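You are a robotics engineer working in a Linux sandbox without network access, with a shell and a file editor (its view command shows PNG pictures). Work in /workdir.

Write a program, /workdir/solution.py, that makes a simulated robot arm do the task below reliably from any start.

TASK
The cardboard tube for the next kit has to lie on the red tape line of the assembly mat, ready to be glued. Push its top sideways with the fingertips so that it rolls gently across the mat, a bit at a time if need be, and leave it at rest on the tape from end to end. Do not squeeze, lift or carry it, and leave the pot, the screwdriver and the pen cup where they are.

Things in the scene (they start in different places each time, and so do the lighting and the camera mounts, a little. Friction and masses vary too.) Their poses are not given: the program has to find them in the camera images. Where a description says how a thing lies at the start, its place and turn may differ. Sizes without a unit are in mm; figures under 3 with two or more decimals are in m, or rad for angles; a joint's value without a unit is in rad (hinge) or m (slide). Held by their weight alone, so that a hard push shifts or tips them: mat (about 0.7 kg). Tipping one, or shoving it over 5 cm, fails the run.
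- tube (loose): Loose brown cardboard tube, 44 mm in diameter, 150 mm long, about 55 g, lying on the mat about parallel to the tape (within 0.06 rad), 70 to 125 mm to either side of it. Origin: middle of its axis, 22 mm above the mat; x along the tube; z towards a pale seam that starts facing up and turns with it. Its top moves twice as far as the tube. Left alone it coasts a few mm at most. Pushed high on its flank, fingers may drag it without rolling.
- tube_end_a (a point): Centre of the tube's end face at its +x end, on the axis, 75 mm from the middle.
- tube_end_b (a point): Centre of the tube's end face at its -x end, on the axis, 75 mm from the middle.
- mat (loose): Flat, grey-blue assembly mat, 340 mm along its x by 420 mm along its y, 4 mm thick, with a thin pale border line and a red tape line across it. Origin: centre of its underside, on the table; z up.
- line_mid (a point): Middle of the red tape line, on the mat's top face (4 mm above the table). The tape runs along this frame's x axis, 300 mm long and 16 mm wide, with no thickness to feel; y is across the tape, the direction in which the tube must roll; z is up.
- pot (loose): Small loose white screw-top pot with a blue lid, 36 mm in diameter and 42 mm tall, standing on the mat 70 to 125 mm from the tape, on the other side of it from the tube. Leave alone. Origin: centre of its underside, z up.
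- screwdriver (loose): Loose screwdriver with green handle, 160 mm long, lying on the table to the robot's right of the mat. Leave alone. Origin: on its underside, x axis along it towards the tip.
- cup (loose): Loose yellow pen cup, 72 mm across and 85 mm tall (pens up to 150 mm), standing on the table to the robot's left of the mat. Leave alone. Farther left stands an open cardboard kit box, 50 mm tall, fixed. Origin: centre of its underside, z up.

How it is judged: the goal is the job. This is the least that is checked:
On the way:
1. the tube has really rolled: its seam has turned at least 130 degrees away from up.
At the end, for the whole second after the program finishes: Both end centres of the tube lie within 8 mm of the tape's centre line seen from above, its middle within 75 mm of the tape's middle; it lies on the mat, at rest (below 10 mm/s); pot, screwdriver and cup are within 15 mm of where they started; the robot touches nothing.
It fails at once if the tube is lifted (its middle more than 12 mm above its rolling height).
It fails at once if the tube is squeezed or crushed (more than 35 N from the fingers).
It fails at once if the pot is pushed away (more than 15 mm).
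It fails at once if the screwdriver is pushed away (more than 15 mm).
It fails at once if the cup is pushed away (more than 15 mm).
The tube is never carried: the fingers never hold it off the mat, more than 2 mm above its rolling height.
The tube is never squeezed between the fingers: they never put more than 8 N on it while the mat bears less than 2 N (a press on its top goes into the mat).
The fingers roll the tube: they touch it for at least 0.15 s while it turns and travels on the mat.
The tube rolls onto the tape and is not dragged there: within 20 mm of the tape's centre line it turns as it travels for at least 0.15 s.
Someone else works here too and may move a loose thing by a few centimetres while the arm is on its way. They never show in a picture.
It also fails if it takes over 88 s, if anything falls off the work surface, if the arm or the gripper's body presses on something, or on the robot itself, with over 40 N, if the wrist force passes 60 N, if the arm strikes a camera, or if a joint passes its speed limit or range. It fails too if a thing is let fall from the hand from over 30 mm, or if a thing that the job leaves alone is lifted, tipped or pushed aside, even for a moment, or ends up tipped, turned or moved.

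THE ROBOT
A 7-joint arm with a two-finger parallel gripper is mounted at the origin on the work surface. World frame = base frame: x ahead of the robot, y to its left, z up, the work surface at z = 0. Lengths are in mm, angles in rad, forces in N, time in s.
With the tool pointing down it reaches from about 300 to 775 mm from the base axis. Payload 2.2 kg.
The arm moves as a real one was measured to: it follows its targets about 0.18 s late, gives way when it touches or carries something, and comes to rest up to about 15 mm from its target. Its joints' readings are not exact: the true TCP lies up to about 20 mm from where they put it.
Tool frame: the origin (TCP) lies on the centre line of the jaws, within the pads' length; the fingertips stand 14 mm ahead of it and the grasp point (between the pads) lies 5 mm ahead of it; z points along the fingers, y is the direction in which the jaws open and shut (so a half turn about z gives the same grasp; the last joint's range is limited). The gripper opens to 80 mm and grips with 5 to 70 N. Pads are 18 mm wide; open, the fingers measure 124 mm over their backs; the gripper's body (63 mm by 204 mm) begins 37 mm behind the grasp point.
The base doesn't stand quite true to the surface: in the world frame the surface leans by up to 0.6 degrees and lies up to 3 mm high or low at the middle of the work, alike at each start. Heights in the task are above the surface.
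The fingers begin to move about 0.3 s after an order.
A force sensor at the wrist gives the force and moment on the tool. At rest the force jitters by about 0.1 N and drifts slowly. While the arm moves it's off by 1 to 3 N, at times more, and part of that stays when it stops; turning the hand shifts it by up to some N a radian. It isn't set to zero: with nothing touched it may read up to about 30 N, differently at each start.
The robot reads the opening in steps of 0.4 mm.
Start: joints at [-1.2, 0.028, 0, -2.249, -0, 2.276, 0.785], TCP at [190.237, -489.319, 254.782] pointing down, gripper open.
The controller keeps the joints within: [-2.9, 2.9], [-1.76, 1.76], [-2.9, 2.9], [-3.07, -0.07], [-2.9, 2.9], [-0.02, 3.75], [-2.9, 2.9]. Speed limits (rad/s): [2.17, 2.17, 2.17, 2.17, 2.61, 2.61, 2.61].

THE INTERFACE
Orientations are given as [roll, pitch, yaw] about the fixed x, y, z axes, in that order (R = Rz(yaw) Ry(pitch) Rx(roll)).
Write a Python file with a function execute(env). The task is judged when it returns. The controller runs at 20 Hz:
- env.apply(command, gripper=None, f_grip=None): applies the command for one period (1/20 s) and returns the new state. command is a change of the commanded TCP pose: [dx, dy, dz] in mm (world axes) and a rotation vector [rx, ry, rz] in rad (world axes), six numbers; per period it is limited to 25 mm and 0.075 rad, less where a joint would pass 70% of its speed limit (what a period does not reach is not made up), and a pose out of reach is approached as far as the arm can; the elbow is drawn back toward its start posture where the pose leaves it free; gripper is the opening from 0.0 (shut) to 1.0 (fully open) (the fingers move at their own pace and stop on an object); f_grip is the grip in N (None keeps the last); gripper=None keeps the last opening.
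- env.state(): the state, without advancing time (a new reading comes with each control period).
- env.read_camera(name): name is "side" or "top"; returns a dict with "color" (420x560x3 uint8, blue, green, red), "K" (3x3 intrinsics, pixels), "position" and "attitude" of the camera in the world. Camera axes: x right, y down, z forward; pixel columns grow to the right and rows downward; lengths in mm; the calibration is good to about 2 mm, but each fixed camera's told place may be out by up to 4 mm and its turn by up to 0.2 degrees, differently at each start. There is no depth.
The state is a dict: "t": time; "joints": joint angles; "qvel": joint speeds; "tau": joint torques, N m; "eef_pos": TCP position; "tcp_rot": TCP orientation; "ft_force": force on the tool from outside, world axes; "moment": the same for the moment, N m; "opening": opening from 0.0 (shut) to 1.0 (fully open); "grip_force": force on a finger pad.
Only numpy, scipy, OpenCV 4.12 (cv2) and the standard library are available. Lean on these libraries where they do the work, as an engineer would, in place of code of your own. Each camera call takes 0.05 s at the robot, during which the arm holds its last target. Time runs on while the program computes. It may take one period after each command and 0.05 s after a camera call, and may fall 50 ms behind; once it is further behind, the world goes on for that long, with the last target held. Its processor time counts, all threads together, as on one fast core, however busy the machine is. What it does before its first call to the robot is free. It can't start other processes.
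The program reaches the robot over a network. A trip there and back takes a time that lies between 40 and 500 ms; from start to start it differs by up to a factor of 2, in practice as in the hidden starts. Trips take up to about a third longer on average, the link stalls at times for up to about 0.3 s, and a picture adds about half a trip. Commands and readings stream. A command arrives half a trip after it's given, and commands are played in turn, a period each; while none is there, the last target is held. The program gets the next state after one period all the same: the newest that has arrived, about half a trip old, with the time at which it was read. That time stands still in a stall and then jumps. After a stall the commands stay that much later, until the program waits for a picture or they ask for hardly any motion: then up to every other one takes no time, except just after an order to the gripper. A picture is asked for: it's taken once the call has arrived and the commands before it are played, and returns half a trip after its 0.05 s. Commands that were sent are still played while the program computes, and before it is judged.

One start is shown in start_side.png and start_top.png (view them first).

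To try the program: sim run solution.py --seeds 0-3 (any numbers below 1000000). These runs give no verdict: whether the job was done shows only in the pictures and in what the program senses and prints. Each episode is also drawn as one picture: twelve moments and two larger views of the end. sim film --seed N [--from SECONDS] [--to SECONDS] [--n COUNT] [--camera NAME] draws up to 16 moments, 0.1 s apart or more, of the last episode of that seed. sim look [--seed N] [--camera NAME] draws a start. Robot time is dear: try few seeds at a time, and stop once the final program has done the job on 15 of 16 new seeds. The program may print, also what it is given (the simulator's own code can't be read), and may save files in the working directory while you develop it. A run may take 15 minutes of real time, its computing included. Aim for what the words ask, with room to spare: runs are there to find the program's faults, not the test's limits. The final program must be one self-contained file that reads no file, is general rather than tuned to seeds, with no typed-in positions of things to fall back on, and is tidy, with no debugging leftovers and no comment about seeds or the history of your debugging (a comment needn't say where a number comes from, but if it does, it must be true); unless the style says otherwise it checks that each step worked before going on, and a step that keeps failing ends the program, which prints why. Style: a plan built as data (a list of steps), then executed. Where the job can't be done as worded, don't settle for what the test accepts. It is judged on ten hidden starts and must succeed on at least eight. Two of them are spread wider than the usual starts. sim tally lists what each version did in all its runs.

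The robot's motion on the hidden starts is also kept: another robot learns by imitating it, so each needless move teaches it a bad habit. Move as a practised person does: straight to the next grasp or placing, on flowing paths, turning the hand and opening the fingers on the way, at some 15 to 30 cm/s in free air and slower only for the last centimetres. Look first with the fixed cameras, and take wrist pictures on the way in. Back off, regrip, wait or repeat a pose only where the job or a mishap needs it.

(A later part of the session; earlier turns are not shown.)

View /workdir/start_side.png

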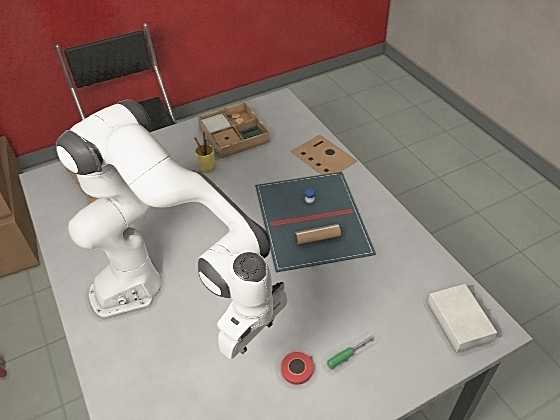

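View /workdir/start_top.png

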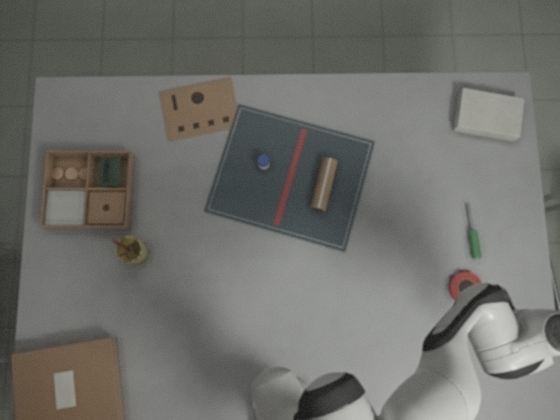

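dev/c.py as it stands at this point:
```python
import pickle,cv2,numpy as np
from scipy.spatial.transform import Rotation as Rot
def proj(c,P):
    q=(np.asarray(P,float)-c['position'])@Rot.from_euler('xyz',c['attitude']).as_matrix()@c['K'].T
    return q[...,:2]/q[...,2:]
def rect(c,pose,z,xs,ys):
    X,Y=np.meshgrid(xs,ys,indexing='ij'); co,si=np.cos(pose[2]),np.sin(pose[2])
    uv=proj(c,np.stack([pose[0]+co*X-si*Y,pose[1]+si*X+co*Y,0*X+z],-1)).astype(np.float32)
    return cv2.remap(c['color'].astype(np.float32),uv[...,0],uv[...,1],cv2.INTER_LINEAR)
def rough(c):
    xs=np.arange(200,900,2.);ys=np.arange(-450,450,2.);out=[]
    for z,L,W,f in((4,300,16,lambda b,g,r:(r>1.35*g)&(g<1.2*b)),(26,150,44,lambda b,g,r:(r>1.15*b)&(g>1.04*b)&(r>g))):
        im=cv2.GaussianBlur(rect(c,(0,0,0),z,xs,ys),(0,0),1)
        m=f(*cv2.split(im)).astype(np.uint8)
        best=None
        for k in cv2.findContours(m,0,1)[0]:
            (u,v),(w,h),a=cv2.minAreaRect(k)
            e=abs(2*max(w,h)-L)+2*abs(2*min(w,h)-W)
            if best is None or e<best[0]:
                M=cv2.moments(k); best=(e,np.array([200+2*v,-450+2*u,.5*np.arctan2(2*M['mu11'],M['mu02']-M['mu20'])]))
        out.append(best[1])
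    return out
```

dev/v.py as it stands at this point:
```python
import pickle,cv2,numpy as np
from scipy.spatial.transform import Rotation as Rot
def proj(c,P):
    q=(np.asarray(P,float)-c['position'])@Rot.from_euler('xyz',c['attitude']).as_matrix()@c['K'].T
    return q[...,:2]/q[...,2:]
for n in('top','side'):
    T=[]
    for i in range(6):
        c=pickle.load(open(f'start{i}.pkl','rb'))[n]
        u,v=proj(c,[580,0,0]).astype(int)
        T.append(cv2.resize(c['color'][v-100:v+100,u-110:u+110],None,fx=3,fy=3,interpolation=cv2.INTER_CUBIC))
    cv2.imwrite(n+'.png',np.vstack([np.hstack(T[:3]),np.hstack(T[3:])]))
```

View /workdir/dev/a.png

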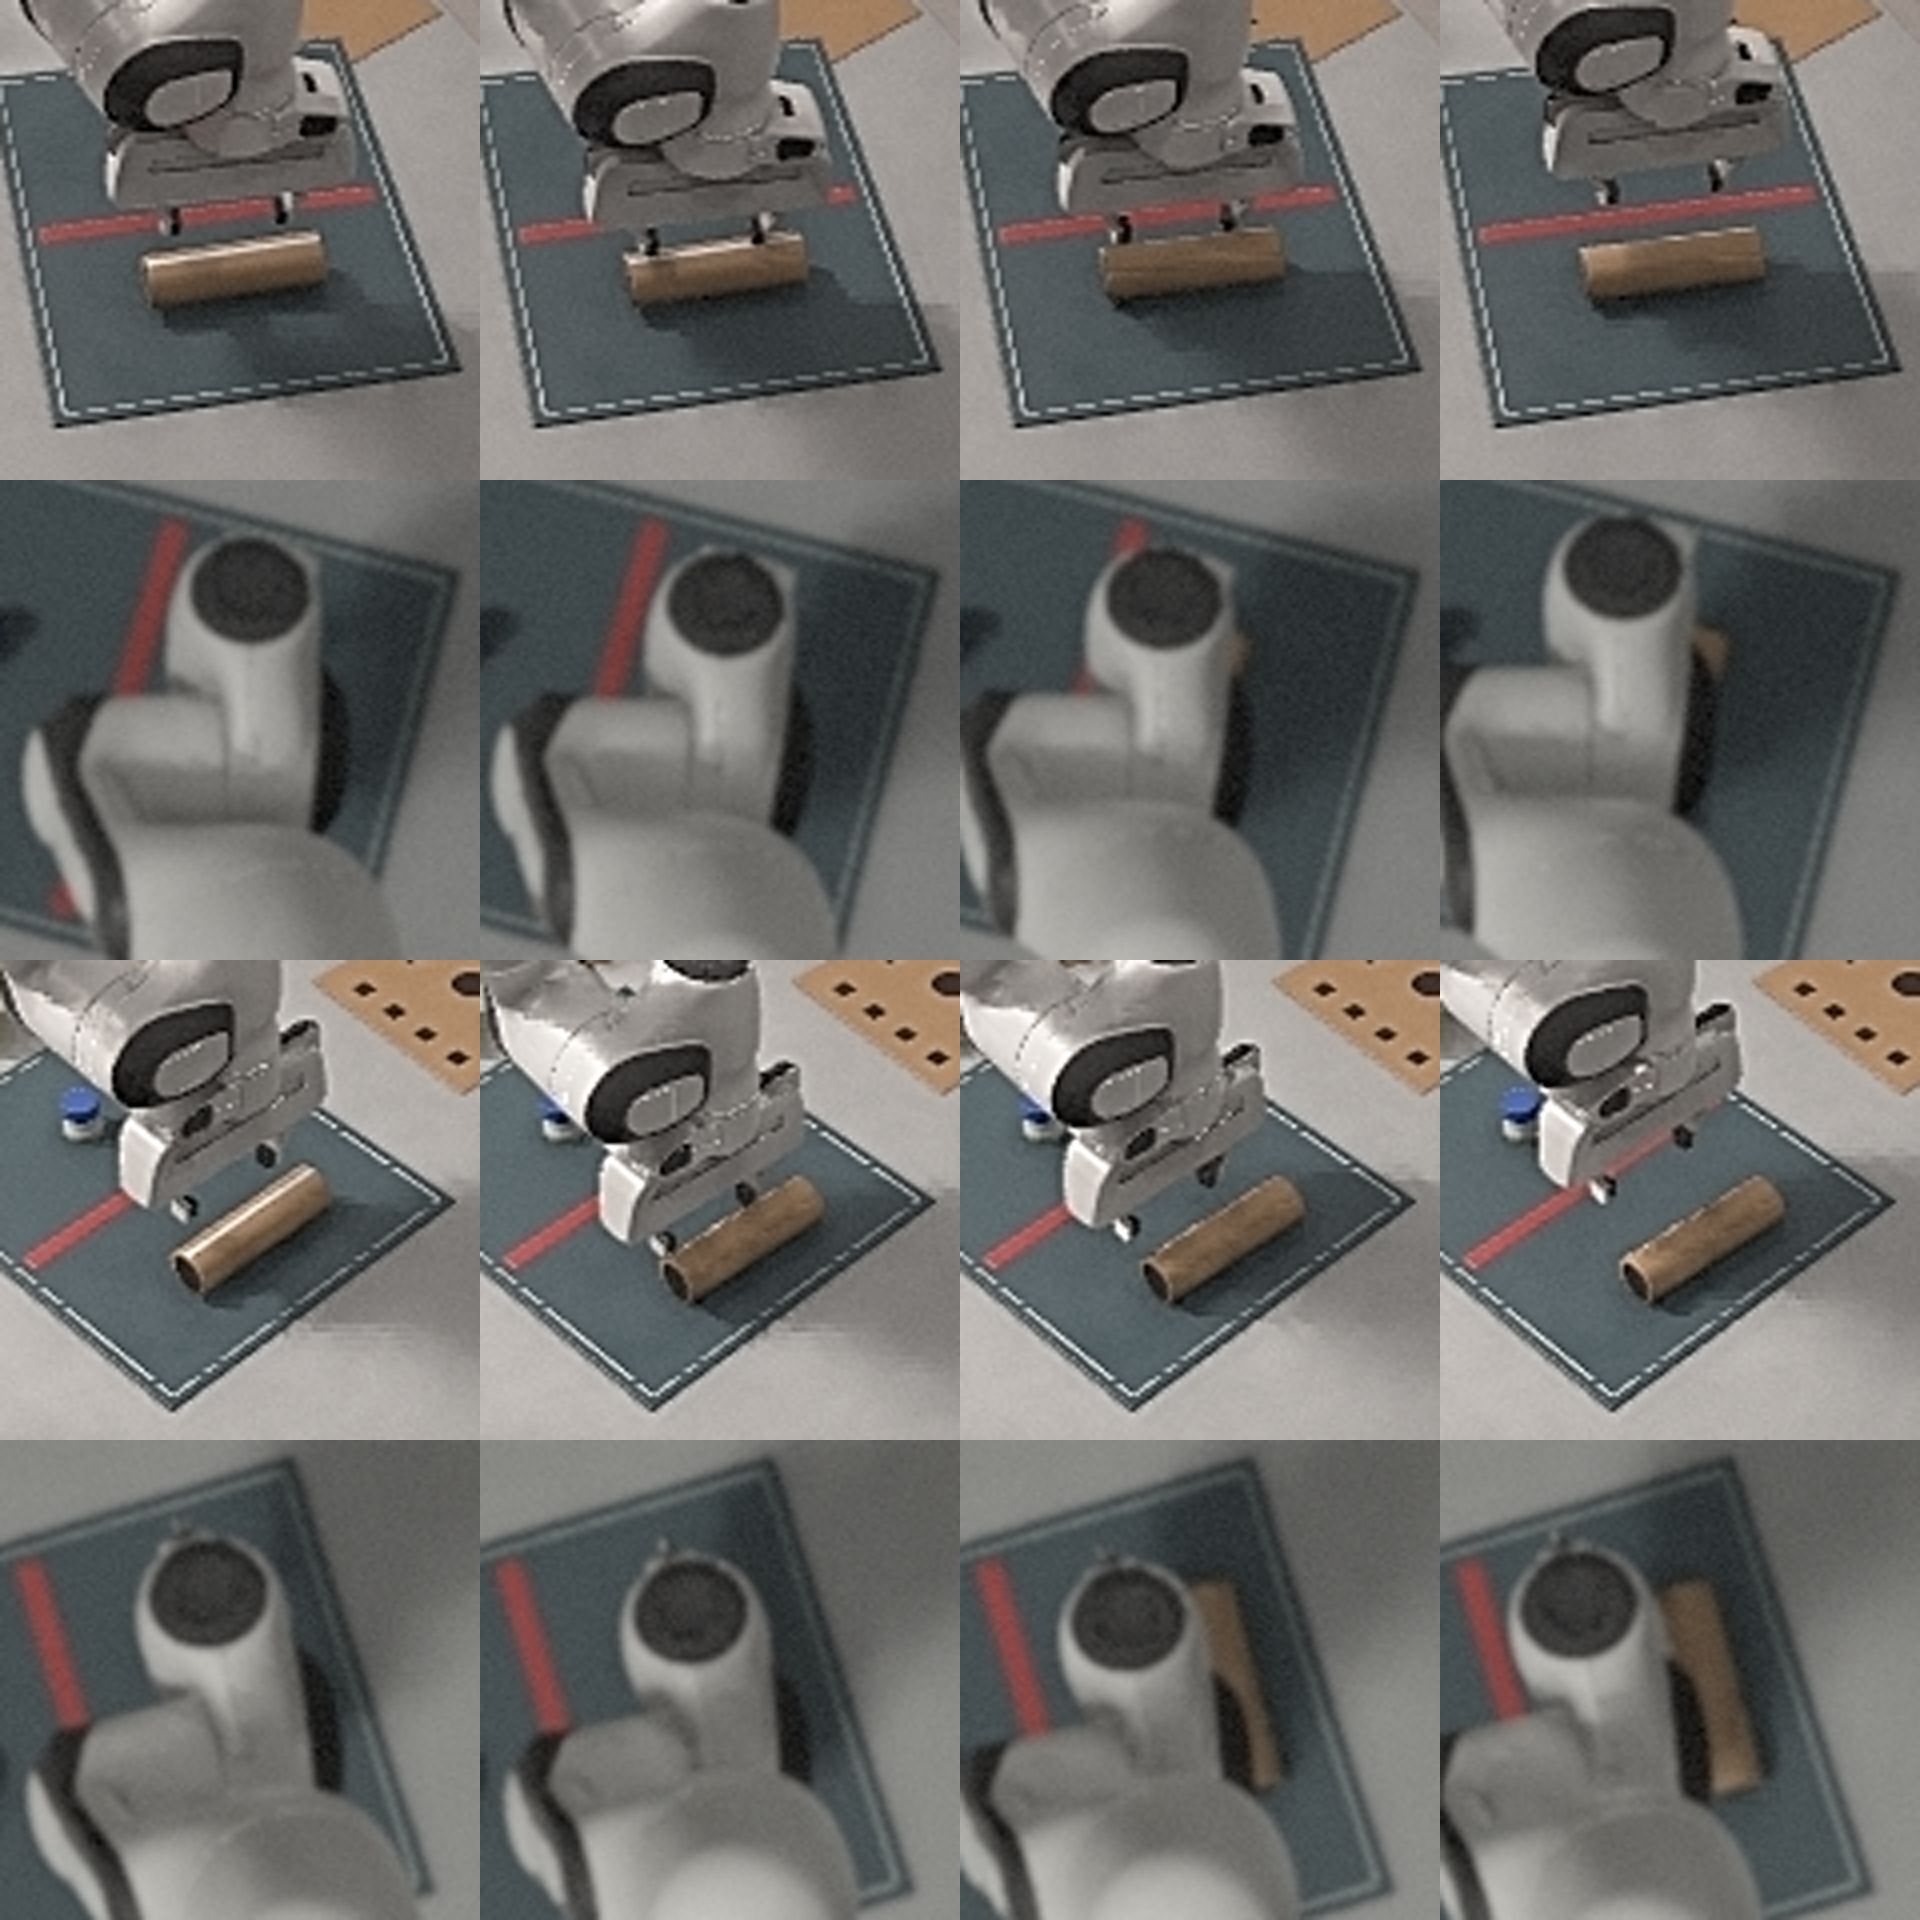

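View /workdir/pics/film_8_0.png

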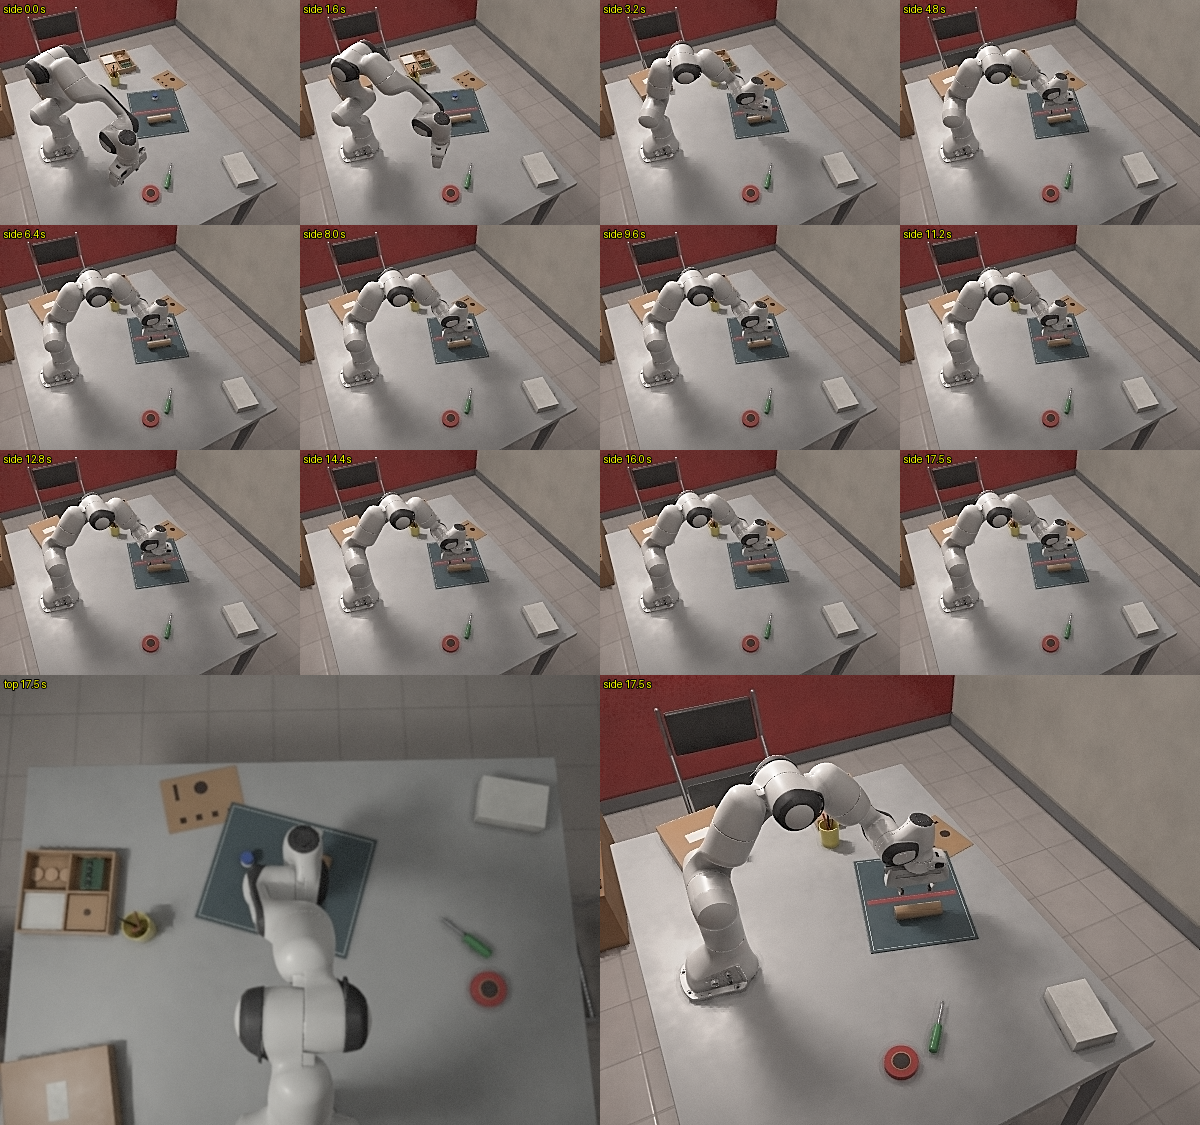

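```bash
cd /workdir/dev; cat > v2.py <<'E'
from c import *
rows=[];rows2=[]
for f in('e1_591.pkl','e1_515.pkl'):
    log,pics,tape,tube,n=pickle.load(open(f,'rb'))
    T=[]
    for i in(1,2,3,6):
        p=pics[i];c=p['side'];u,v=proj(c,p['s']['eef_pos']-[0,0,15]).astype(int)
        T.append(cv2.resize(cv2.convertScaleAbs(c['color'][v-22:v+18,u-28:u+28],alpha=1.6),None,fx=9,fy=9,interpolation=cv2.INTER_NEAREST))
    rows.append(np.hstack(T))
    c=pics[3]['side'];u,v=proj(c,np.r_[tube[:2],40]).astype(int)
    b,g,r=cv2.split(c['color'][v-42:v+42,u-42:u+42].astype(np.float32))
    F=[(g-b)*4+60,(g-b)/(g+b+20)*800+60,(r-2*g+b)*2+60,np.maximum(np.maximum(b,g),r)*2.5]
    rows.append(cv2.cvtColor(np.hstack([cv2.resize(np.clip(x,0,255).astype(np.uint8),None,fx=6,fy=6,interpolation=0) for x in F]),cv2.COLOR_GRAY2BGR))
cv2.imwrite('a.png',np.vstack(rows))
E
python3 v2.py
```

View /workdir/dev/a.png

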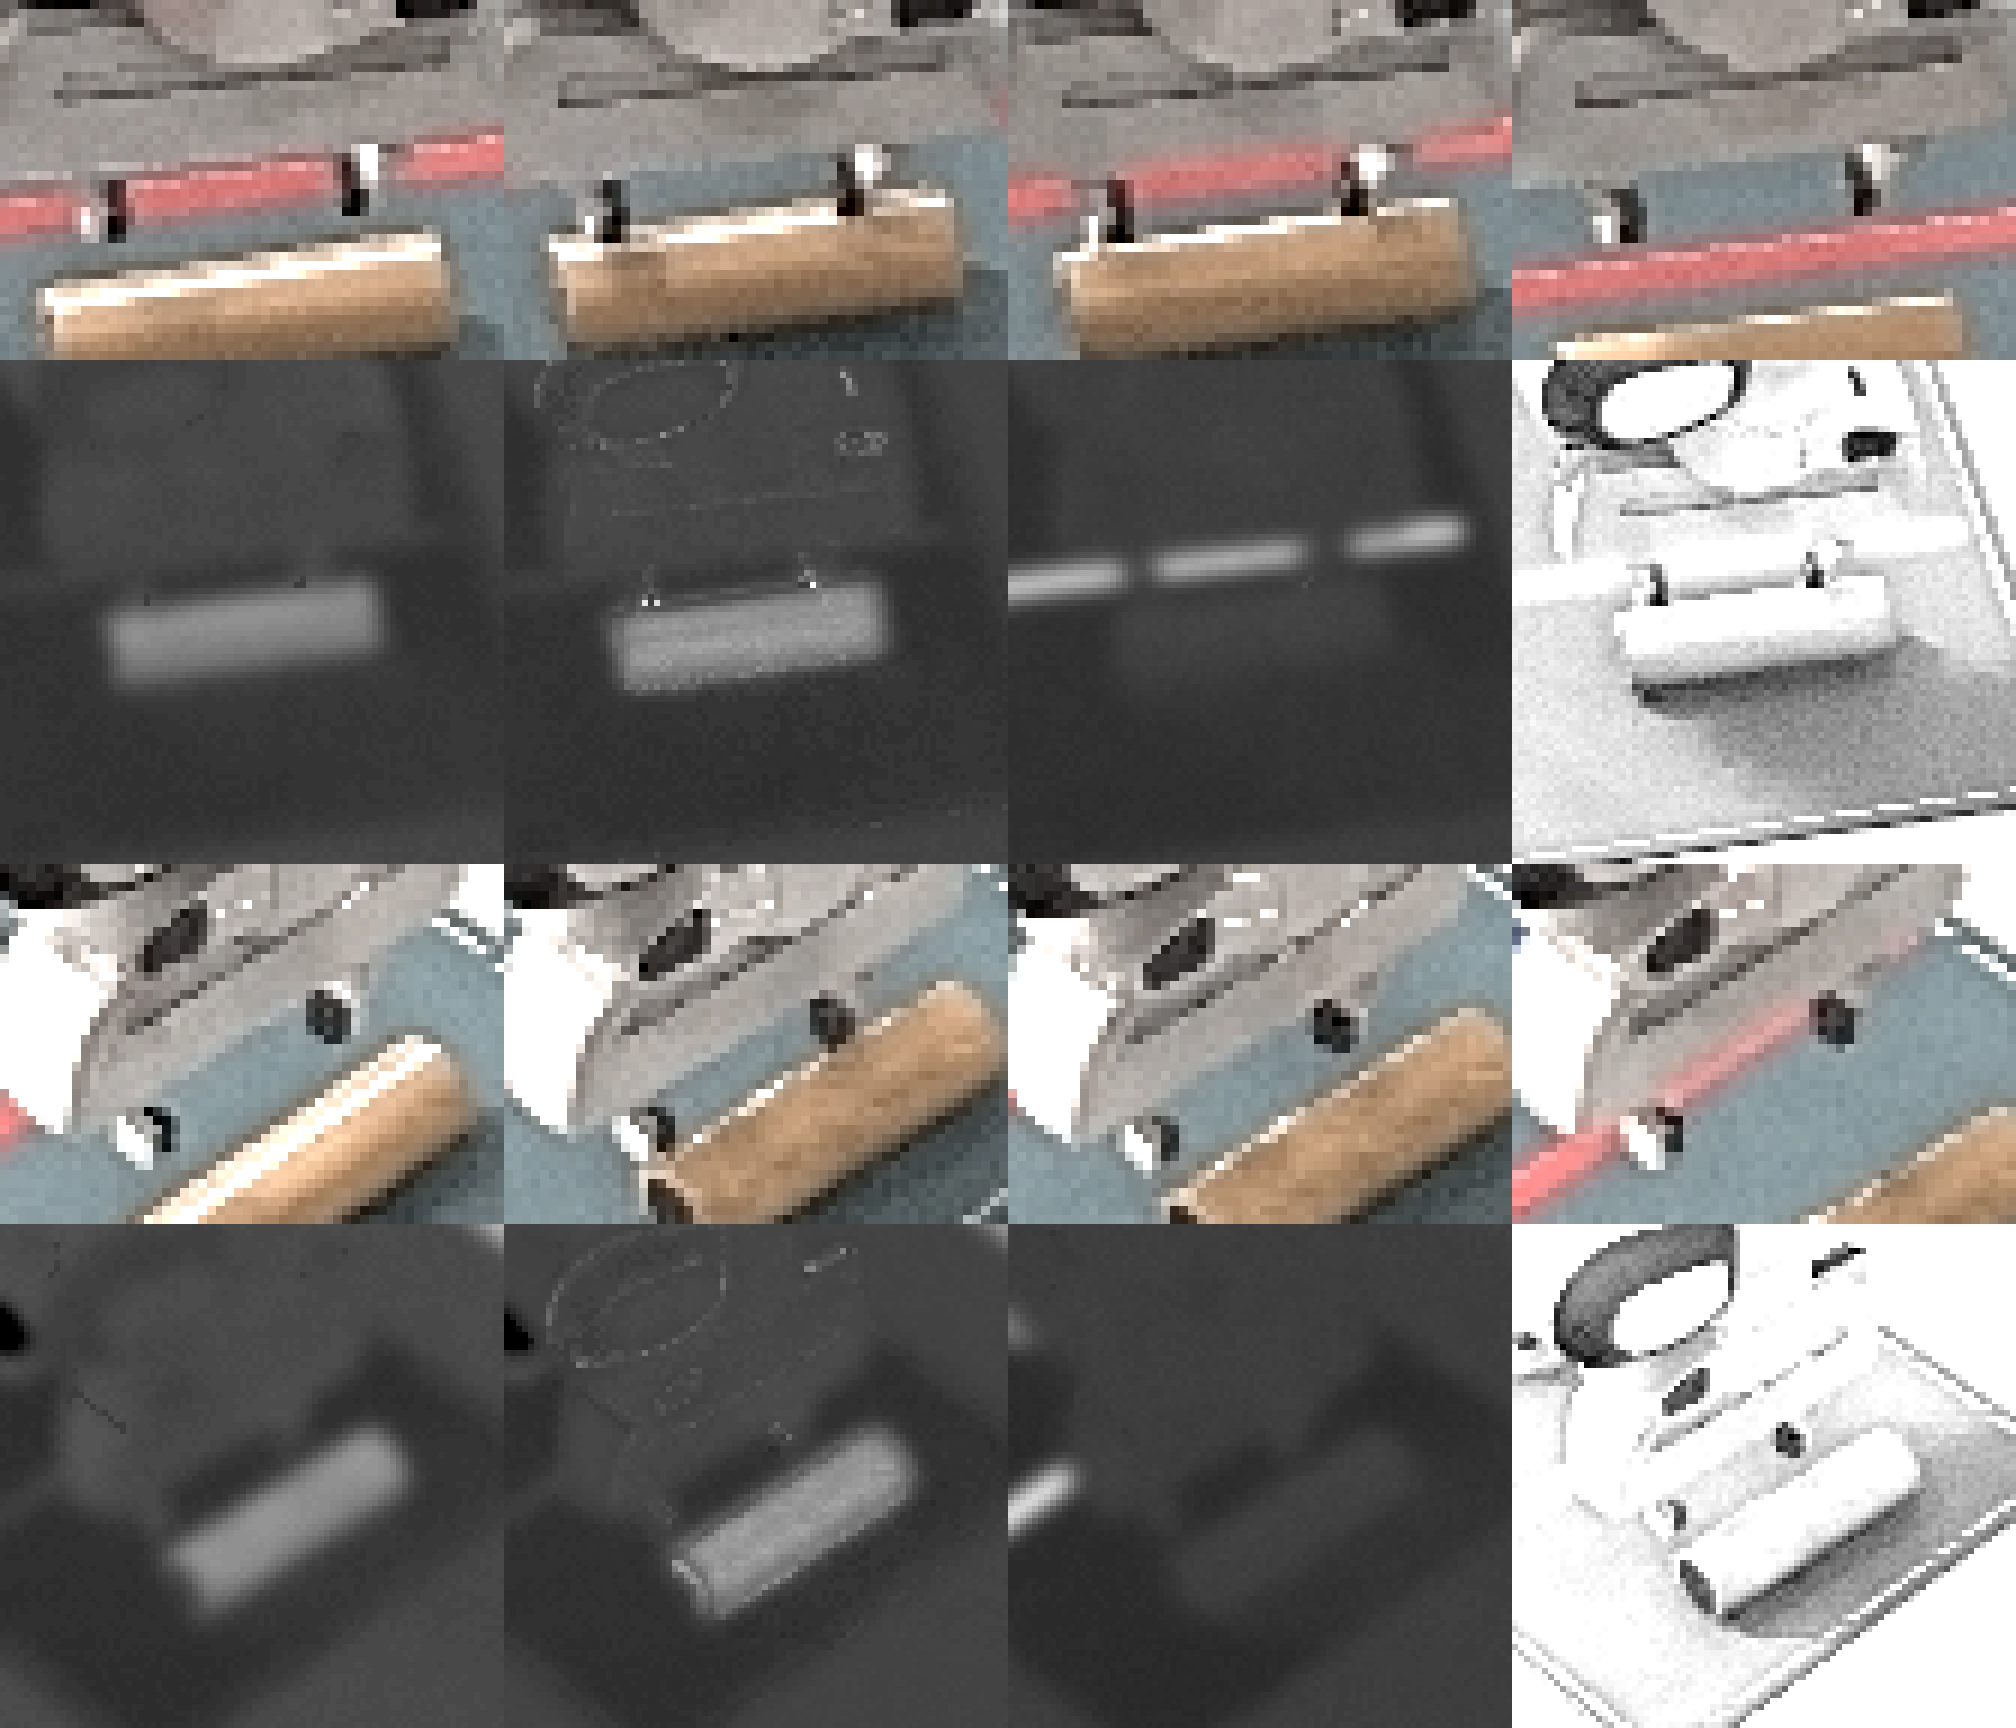

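```bash
cd /workdir/dev; cat > per.py <<'E'
"""Roll the cardboard tube onto the red tape with light fingertip strokes over its top.

The jaws stay open and in line with the tube, so both fingertips rest on its crest. Each stroke
lands just behind the crest, presses a few newtons, moves sideways twice as far as the tube is to
roll, and lifts off just past the crest. Turning the hand during a stroke steers the tube parallel
to the tape. The top camera finds the scene; the side camera, which sees under the hand, measures
the tape, the tube and the fingertips between strokes.

Units are mm, rad, N and s. A planar pose is [x, y, yaw] in the world.
"""
import cv2
import numpy as np
from scipy.spatial.transform import Rotation

# Scene
MAT_SIZE = (340.0, 420.0)
MAT_TOP = 4.0
TAPE_SIZE = (300.0, 16.0)
TUBE_LENGTH = 150.0
TUBE_RADIUS = 22.0
AXIS_HEIGHT = MAT_TOP + TUBE_RADIUS
CREST_HEIGHT = AXIS_HEIGHT + TUBE_RADIUS

# Robot
PERIOD = 0.05
TIP_AHEAD = 14.0                # from the TCP to the fingertips
JAW_GAP = 80.0
PAD_SIZE = (8.0, 18.0, 18.0)    # along the jaws, across them, along the fingers
UP = np.array([0.0, 0.0, 1.0])


class StepFailed(Exception):
    """A step did not have the effect it should have."""


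# ---------------------------------------------------------------- geometry

def axes(yaw):
    """Rows: the unit vectors along and across a heading."""
    return np.array([[np.cos(yaw), np.sin(yaw)], [-np.sin(yaw), np.cos(yaw)]])


def line_angle(angle):
    """The same undirected line's angle, within a quarter turn of zero."""
    return (angle + np.pi / 2) % np.pi - np.pi / 2


def relative(pose, frame):
    """A planar pose as [along, across, yaw] in another's frame."""
    return np.r_[axes(frame[2]) @ (pose[:2] - frame[:2]), line_angle(pose[2] - frame[2])]


def grid(*ranges):
    """Every combination of the values, one per row."""
    return np.stack(np.meshgrid(*ranges, indexing="ij"), -1).reshape(-1, len(ranges))


def box(length, width, bottom, top):
    return grid([-length / 2, length / 2], [-width / 2, width / 2], [bottom, top])


# ---------------------------------------------------------------- vision

TAPE_SHAPE = box(*TAPE_SIZE, MAT_TOP, MAT_TOP)
MAT_SHAPE = box(*MAT_SIZE, 0.0, MAT_TOP)
TUBE_SHAPE = np.array([[end, TUBE_RADIUS * np.cos(a), AXIS_HEIGHT + TUBE_RADIUS * np.sin(a)]
                       for end in (-TUBE_LENGTH / 2, TUBE_LENGTH / 2)
                       for a in np.linspace(0, 2 * np.pi, 36, endpoint=False)])


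class View:
    """One picture, as maps of the colours that tell things apart, with its camera's geometry."""

    def __init__(self, shot):
        self.position = np.asarray(shot["position"], float)
        self.matrix = shot["K"] @ Rotation.from_euler("xyz", shot["attitude"]).as_matrix().T
        blue, green, red = cv2.split(shot["color"].astype(np.float32))
        grey = cv2.cvtColor(shot["color"], cv2.COLOR_BGR2GRAY).astype(np.float32)
        level = cv2.GaussianBlur(grey, (0, 0), 1.5) + 10
        self.red = (red - 2 * green + blue) / level
        self.brown = (green - blue) / level
        self.light = np.log(cv2.GaussianBlur(grey, (0, 0), 0.7) + 10)
        surround = cv2.morphologyEx(self.light, cv2.MORPH_CLOSE, np.ones((7, 7), np.uint8))
        self.black = surround - self.light

    def sample(self, colour, points):
        """A colour map's values at a two-dimensional array of world points."""
        rays = (points - self.position).astype(np.float32)
        pixels = cv2.perspectiveTransform(rays[..., :2] / rays[..., 2:], self.matrix)
        return cv2.remap(colour, pixels, None, cv2.INTER_LINEAR)

    def slide(self, points, height):
        """Move world points along their lines of sight to a height."""
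        rays = points - self.position
        return self.position + rays * (height - self.position[2]) / rays[..., 2:]

    def outline(self, colour, shape, pose, margin, weight=1.0):
        """A cue for fit(): points just inside and outside a convex shape's outline as seen here."""
        height = shape[:, 2].mean()
        world = np.c_[shape[:, :2] @ axes(pose[2]) + pose[:2], shape[:, 2]]
        flat = (self.slide(world, height)[:, :2] - pose[:2]) @ axes(pose[2]).T
        hull = cv2.convexHull(flat.astype(np.float32))[:, 0]
        sides = np.roll(hull, -1, axis=0) - hull
        lengths = np.linalg.norm(sides, axis=1)
        starts = np.cumsum(lengths) - lengths
        stations = np.linspace(0, lengths.sum(), 100, endpoint=False)
        side = np.searchsorted(starts, stations, side="right") - 1
        tangent = sides[side] / lengths[side, None]
        edge = hull[side] + tangent * (stations - starts[side])[:, None]
        inward = tangent[:, ::-1] * [-margin, margin]
        return colour, edge + inward, edge - inward, height, weight

    def contrast(self, cue, poses):
        """For each pose, by how much the cue's colour is stronger inside its outline than outside."""
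        colour, inner, outer, height, weight = cue
        local = np.r_[inner, outer] @ [1, 1j]
        flat = (poses[:, :2] @ [1, 1j])[:, None] + np.exp(1j * poses[:, 2:]) * local
        values = self.sample(colour, np.dstack([flat.real, flat.imag, np.full(flat.shape, height)]))
        return weight * (values[:, :len(inner)] - values[:, len(inner):]).mean(axis=1)

    def fit(self, cues, pose, reach, turn):
        """Coarse-to-fine search around a pose; returns the best pose and its first cue's contrast."""
        step = np.array([3.0, 3.0, 0.04])
        span = np.array([reach, reach, turn])
        for _ in range(4):
            counts = np.ceil(span / step - 1e-6)
            poses = pose + grid(*(np.arange(-n, n + 1) for n in counts)) * step
            pose = poses[np.argmax(sum(self.contrast(cue, poses) for cue in cues))]
            span, step = np.minimum(span, 0.8 * step), 0.4 * step
        return pose, self.contrast(cues[0], pose[None])[0]

    def find_bar(self, colour, threshold, size, height, centre, reach):
        """Rough pose of the coloured patch near a centre that is most like a bar of this size."""
        cell = 2.0
        ticks = np.arange(-reach, reach, cell)
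        plane = grid(centre[0] + ticks, centre[1] + ticks, [height]).reshape(len(ticks), -1, 3)
        mask = cv2.GaussianBlur(self.sample(colour, plane), (0, 0), 1) > threshold
        patches, _ = cv2.findContours(mask.T.astype(np.uint8), cv2.RETR_LIST, cv2.CHAIN_APPROX_SIMPLE)
        best, least = None, 0.6 * size[0]
        for patch in patches:
            middle, (length, width), degrees = cv2.minAreaRect(patch)
            if length < width:
                length, width, degrees = width, length, degrees + 90
            misfit = abs(cell * length - size[0]) + 2 * abs(cell * width - size[1])
            if misfit < least:
                place = np.add(centre, cell * np.array(middle) - reach)
                best, least = np.r_[place, line_angle(np.radians(degrees))], misfit
        return best

    def tape(self, guess, reach=6.0, turn=0.04):
        cues = [self.outline(self.red, TAPE_SHAPE, guess, 5.0),
                self.outline(self.light, TAPE_SHAPE, guess, 2.5, 0.5),
                self.outline(self.light, MAT_SHAPE, guess, 2.5, -0.2)]
        return self.fit(cues, guess, reach, turn)

    def tube(self, guess, w=0.5):
        cues = [self.outline(self.brown, TUBE_SHAPE, guess, 5.0),
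                self.outline(self.light, TUBE_SHAPE, guess, 2.5, w)]
        return self.fit(cues, guess, 9.0, 0.08)

    def fingertips(self, tips, heading):
        guess = np.r_[tips[:2], heading]
        pad = box(*PAD_SIZE[:2], tips[2], tips[2] + PAD_SIZE[2])
        shift = np.array([(JAW_GAP + PAD_SIZE[0]) / 2, 0, 0])
        cues = [self.outline(self.black, pad + side * shift, guess, 3.0) for side in (1, -1)]
        return self.fit(cues, guess, 33.0, 0.0)
E
cat > v3.py <<'E'
from per import *
import pickle,time
from c import proj
np.set_printoptions(precision=3,suppress=True,linewidth=200)
def both(d):
    t=time.process_time();v=View(d['top']);r=v.find_bar(v.red,.3,TAPE_SIZE,4,(550,0),450);tape,s=v.tape(r)
    r2=v.find_bar(v.brown,.1,(150,44),26,tape[:2],260);tube,s2=v.tube(r2)
    print('top ',tape,'%.2f %.2f'%(s,s2),relative(tube,tape),relative(v.tube(r2,0)[0],tape),time.process_time()-t)
    return tape,tube
def side(d,tape):
    t=time.process_time();v=View(d['side']);tp,s=v.tape(tape,12)
    r=v.find_bar(v.brown,.15,(150,55),26,tp[:2],260)
    if r is None: print('none');return
    tb,s2=v.tube(r);t=time.process_time()-t
    print('side',tp,'%.2f %.2f'%(s,s2),relative(tb,tp),relative(v.tube(r,0)[0],tp),relative(v.tube(r,5)[0],tp),'%.3f'%t)
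    return v,tp,tb
for i in range(6):
    d=pickle.load(open(f'start{i}.pkl','rb'));side(d,both(d)[0])
rows=[]
for f in('e1_591.pkl','e1_515.pkl'):
    log,pics,tape,tube,n=pickle.load(open(f,'rb'));tape,tube=both(pics[0]);side(pics[0],tape);T=[]
    for p in pics[1:]:
        v,tp,tb=side(p,tape);tips=p['s']['eef_pos']-14*UP;h=line_angle(p['s']['tcp_rot'][2]+np.pi/2)
        q,s=v.fingertips(tips,h);print('      tips',axes(h)@(q[:2]-tips[:2]),s,'rel tube at 48',relative(np.r_[v.slide(np.r_[q[:2],tips[2]],48)[:2],h],tb))
        c=p['side'];u,w=proj(c,tips).astype(int)
        im=cv2.resize(cv2.convertScaleAbs(c['color'][w-18:w+22,u-28:u+28],alpha=1.6),None,fx=11,fy=11,interpolation=0)
        cs=[v.outline(0,box(8,18,tips[2],tips[2]+18)+[sd*44,0,0],q,0)+(q,) for sd in(1,-1)]+[v.outline(0,TUBE_SHAPE,tb,0)+(tb,),v.outline(0,TAPE_SHAPE,tp,0)+(tp,)]
        for _,e,_,z,_,ps in cs:
            uv=(proj(c,np.c_[e@axes(ps[2])+ps[:2],np.full(len(e),z)])-[u-28,w-18]+.5)*11
            cv2.polylines(im,[uv.astype(np.int32)],True,(0,255,0))
        T.append(im)
    rows+=[np.hstack(T[:3]),np.hstack(T[3:])]
cv2.imwrite('a.png',np.vstack(rows))
E
python3 v3.py
```

View /workdir/dev/a.png

```text
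top  [612.508  19.092  -0.291] 0.47 0.11 [  4.776 -87.617   0.019] [  3.672 -87.948   0.027] 0.11382757099999996
side [604.42   17.58   -0.289] 0.30 0.08 [  2.452 -87.091   0.02 ] [  3.231 -87.185   0.013] [  2.452 -87.091   0.02 ] 0.029
top  [477.917 172.719   0.272] 0.46 0.11 [   4.473 -123.676   -0.007] [   4.514 -123.887   -0.007] 0.04491242400000006
side [482.405 159.855   0.278] 0.25 0.07 [   1.86  -121.616   -0.015] [   7.408 -120.804    0.025] [   1.442 -121.422   -0.013] 0.028
top  [650.531  18.053  -0.245] 0.44 0.10 [ -7.589 -99.168  -0.043] [ -8.521 -99.401  -0.043] 0.041869020000000035
side [654.731  23.525  -0.235] 0.22 0.07 [ -7.449 -97.784  -0.05 ] [-11.202 -98.289  -0.027] [ -6.771 -97.523  -0.051] 0.025
top  [595.034 -64.713   0.05 ] 0.43 0.10 [  15.311 -120.279   -0.033] [  12.775 -120.536   -0.023] 0.04191241599999995
side [593.834 -66.105   0.053] 0.08 0.06 [  23.621 -119.614   -0.056] [  17.021 -118.064    0.003] [  24.719 -121.114   -0.111] 0.028
top  [549.98  -62.102  -0.253] 0.44 0.11 [  20.622 -103.705   -0.035] [  20.672 -102.75    -0.04 ] 0.04452457800000009
side [547.172 -67.382  -0.246] 0.26 0.08 [  17.884 -101.548   -0.032] [  18.023 -100.821   -0.01 ] [  17.884 -101.548   -0.032] 0.025
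top  [508.059  -5.089  -0.13 ] 0.45 0.11 [-20.571  88.362  -0.048] [-20.761  88.337  -0.044] 0.04269055200000005
side [509.259  -0.817  -0.121] 0.20 0.06 [-13.769  89.531  -0.035] [-21.23   91.455  -0.064] [-12.424  89.211  -0.037] 0.028
top  [612.303  19.05   -0.292] 0.47 0.11 [  4.775 -87.446   0.021] [  4.646 -87.685   0.024] 0.04550467999999985
side [604.479  17.25   -0.289] 0.30 0.08 [  2.508 -86.664   0.024] [  4.068 -87.026   0.016] [  2.379 -86.902   0.029] 0.029
side [604.911  17.058  -0.288] 0.26 0.02 [166.654 238.172  -1.279] [171.343 244.74   -1.413] [166.633 237.565  -1.27 ] 0.029
      tips [-12.2    -2.751] 0.41005963 rel tube at 48 [ 232.874 -241.052    1.28 ]
side [604.791  16.722  -0.286] 0.10 0.07 [  6.085 -85.598   0.029] [  3.714 -89.523   0.001] [  6.334 -85.424   0.033] 0.025
      tips [-12.941  -3.209] 0.4631039 rel tube at 48 [-10.572   9.465  -0.029]
side [604.815  16.578  -0.289] 0.24 0.09 [  3.463 -77.155   0.019] [  4.553 -81.914   0.016] [  3.628 -76.781   0.021] 0.026
      tips [-12.772  -2.629] 0.389552 rel tube at 48 [-7.954 15.317 -0.003]
side [604.911  17.058  -0.288] 0.25 0.09 [  1.372 -78.588   0.004] [  3.535 -80.652  -0.011] [  1.338 -78.473   0.005] 0.026
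      tips [-13.402  -3.304] 0.42022845 rel tube at 48 [-10.448  16.79    0.021]
side [605.295  17.058  -0.288] 0.26 0.09 [  1.521 -79.544   0.003] [  3.619 -82.152   0.003] [  0.962 -79.009   0.003] 0.026
      tips [-13.565  -4.591] 0.38490668 rel tube at 48 [-11.008  28.594   0.034]
side [605.103  17.25   -0.285] 0.30 0.10 [  2.085 -79.671  -0.   ] [  1.716 -81.654  -0.025] [  2.248 -79.373   0.001] 0.025
      tips [-13.078  -4.548] 0.37026405 rel tube at 48 [ 4.451 62.032  0.032]
top  [478.126 172.846   0.269] 0.46 0.11 [   4.709 -123.59    -0.009] [   4.894 -123.641   -0.012] 0.04579862800000001
side [482.326 160.174   0.276] 0.24 0.07 [   1.826 -121.723   -0.009] [   8.175 -120.526    0.032] [   1.585 -121.78    -0.011] 0.027
side [481.606 160.366   0.275] 0.14 0.07 [  -0.124 -122.33    -0.008] [   6.257 -122.161    0.019] [  17.233 -122.414   -0.008] 0.028
      tips [-13.526  -2.328] 0.4095582 rel tube at 48 [ 7.415 35.744 -0.008]
side [481.51  160.942   0.279] 0.12 0.08 [  14.873 -138.022   -0.058] [   4.055 -140.318   -0.039] [  15.46  -137.54    -0.058] 0.029
      tips [-14.586  -4.493] 0.40089148 rel tube at 48 [-39.162  16.308   0.019]
side [482.926 159.07    0.265] 0.11 0.09 [  15.117 -135.58    -0.046] [   6.019 -137.759   -0.015] [  16.136 -135.31    -0.051] 0.028
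      tips [-14.981  -5.194] 0.46264735 rel tube at 48 [-37.522  28.037   0.034]
side [480.214 161.566   0.285] 0.11 0.09 [  13.503 -138.657   -0.058] [   5.    -141.042   -0.05 ] [  15.521 -138.599   -0.069] 0.026
      tips [-14.15  -4.36] 0.32751802 rel tube at 48 [-34.586  41.412   0.042]
side [483.118 158.494   0.26 ] 0.11 0.09 [   1.302 -134.423   -0.045] [   6.376 -136.817   -0.017] [   0.467 -134.201   -0.045] 0.026
      tips [-14.957  -4.413] 0.48843983 rel tube at 48 [-21.712  54.655   0.06 ]
side [482.542 159.646   0.269] 0.20 0.09 [  -0.03  -135.434   -0.058] [   4.87  -138.429   -0.037] [  15.276 -135.997   -0.052] 0.026
      tips [-14.244  -4.627] 0.42660463 rel tube at 48 [ 5.519 79.742  0.061]
```

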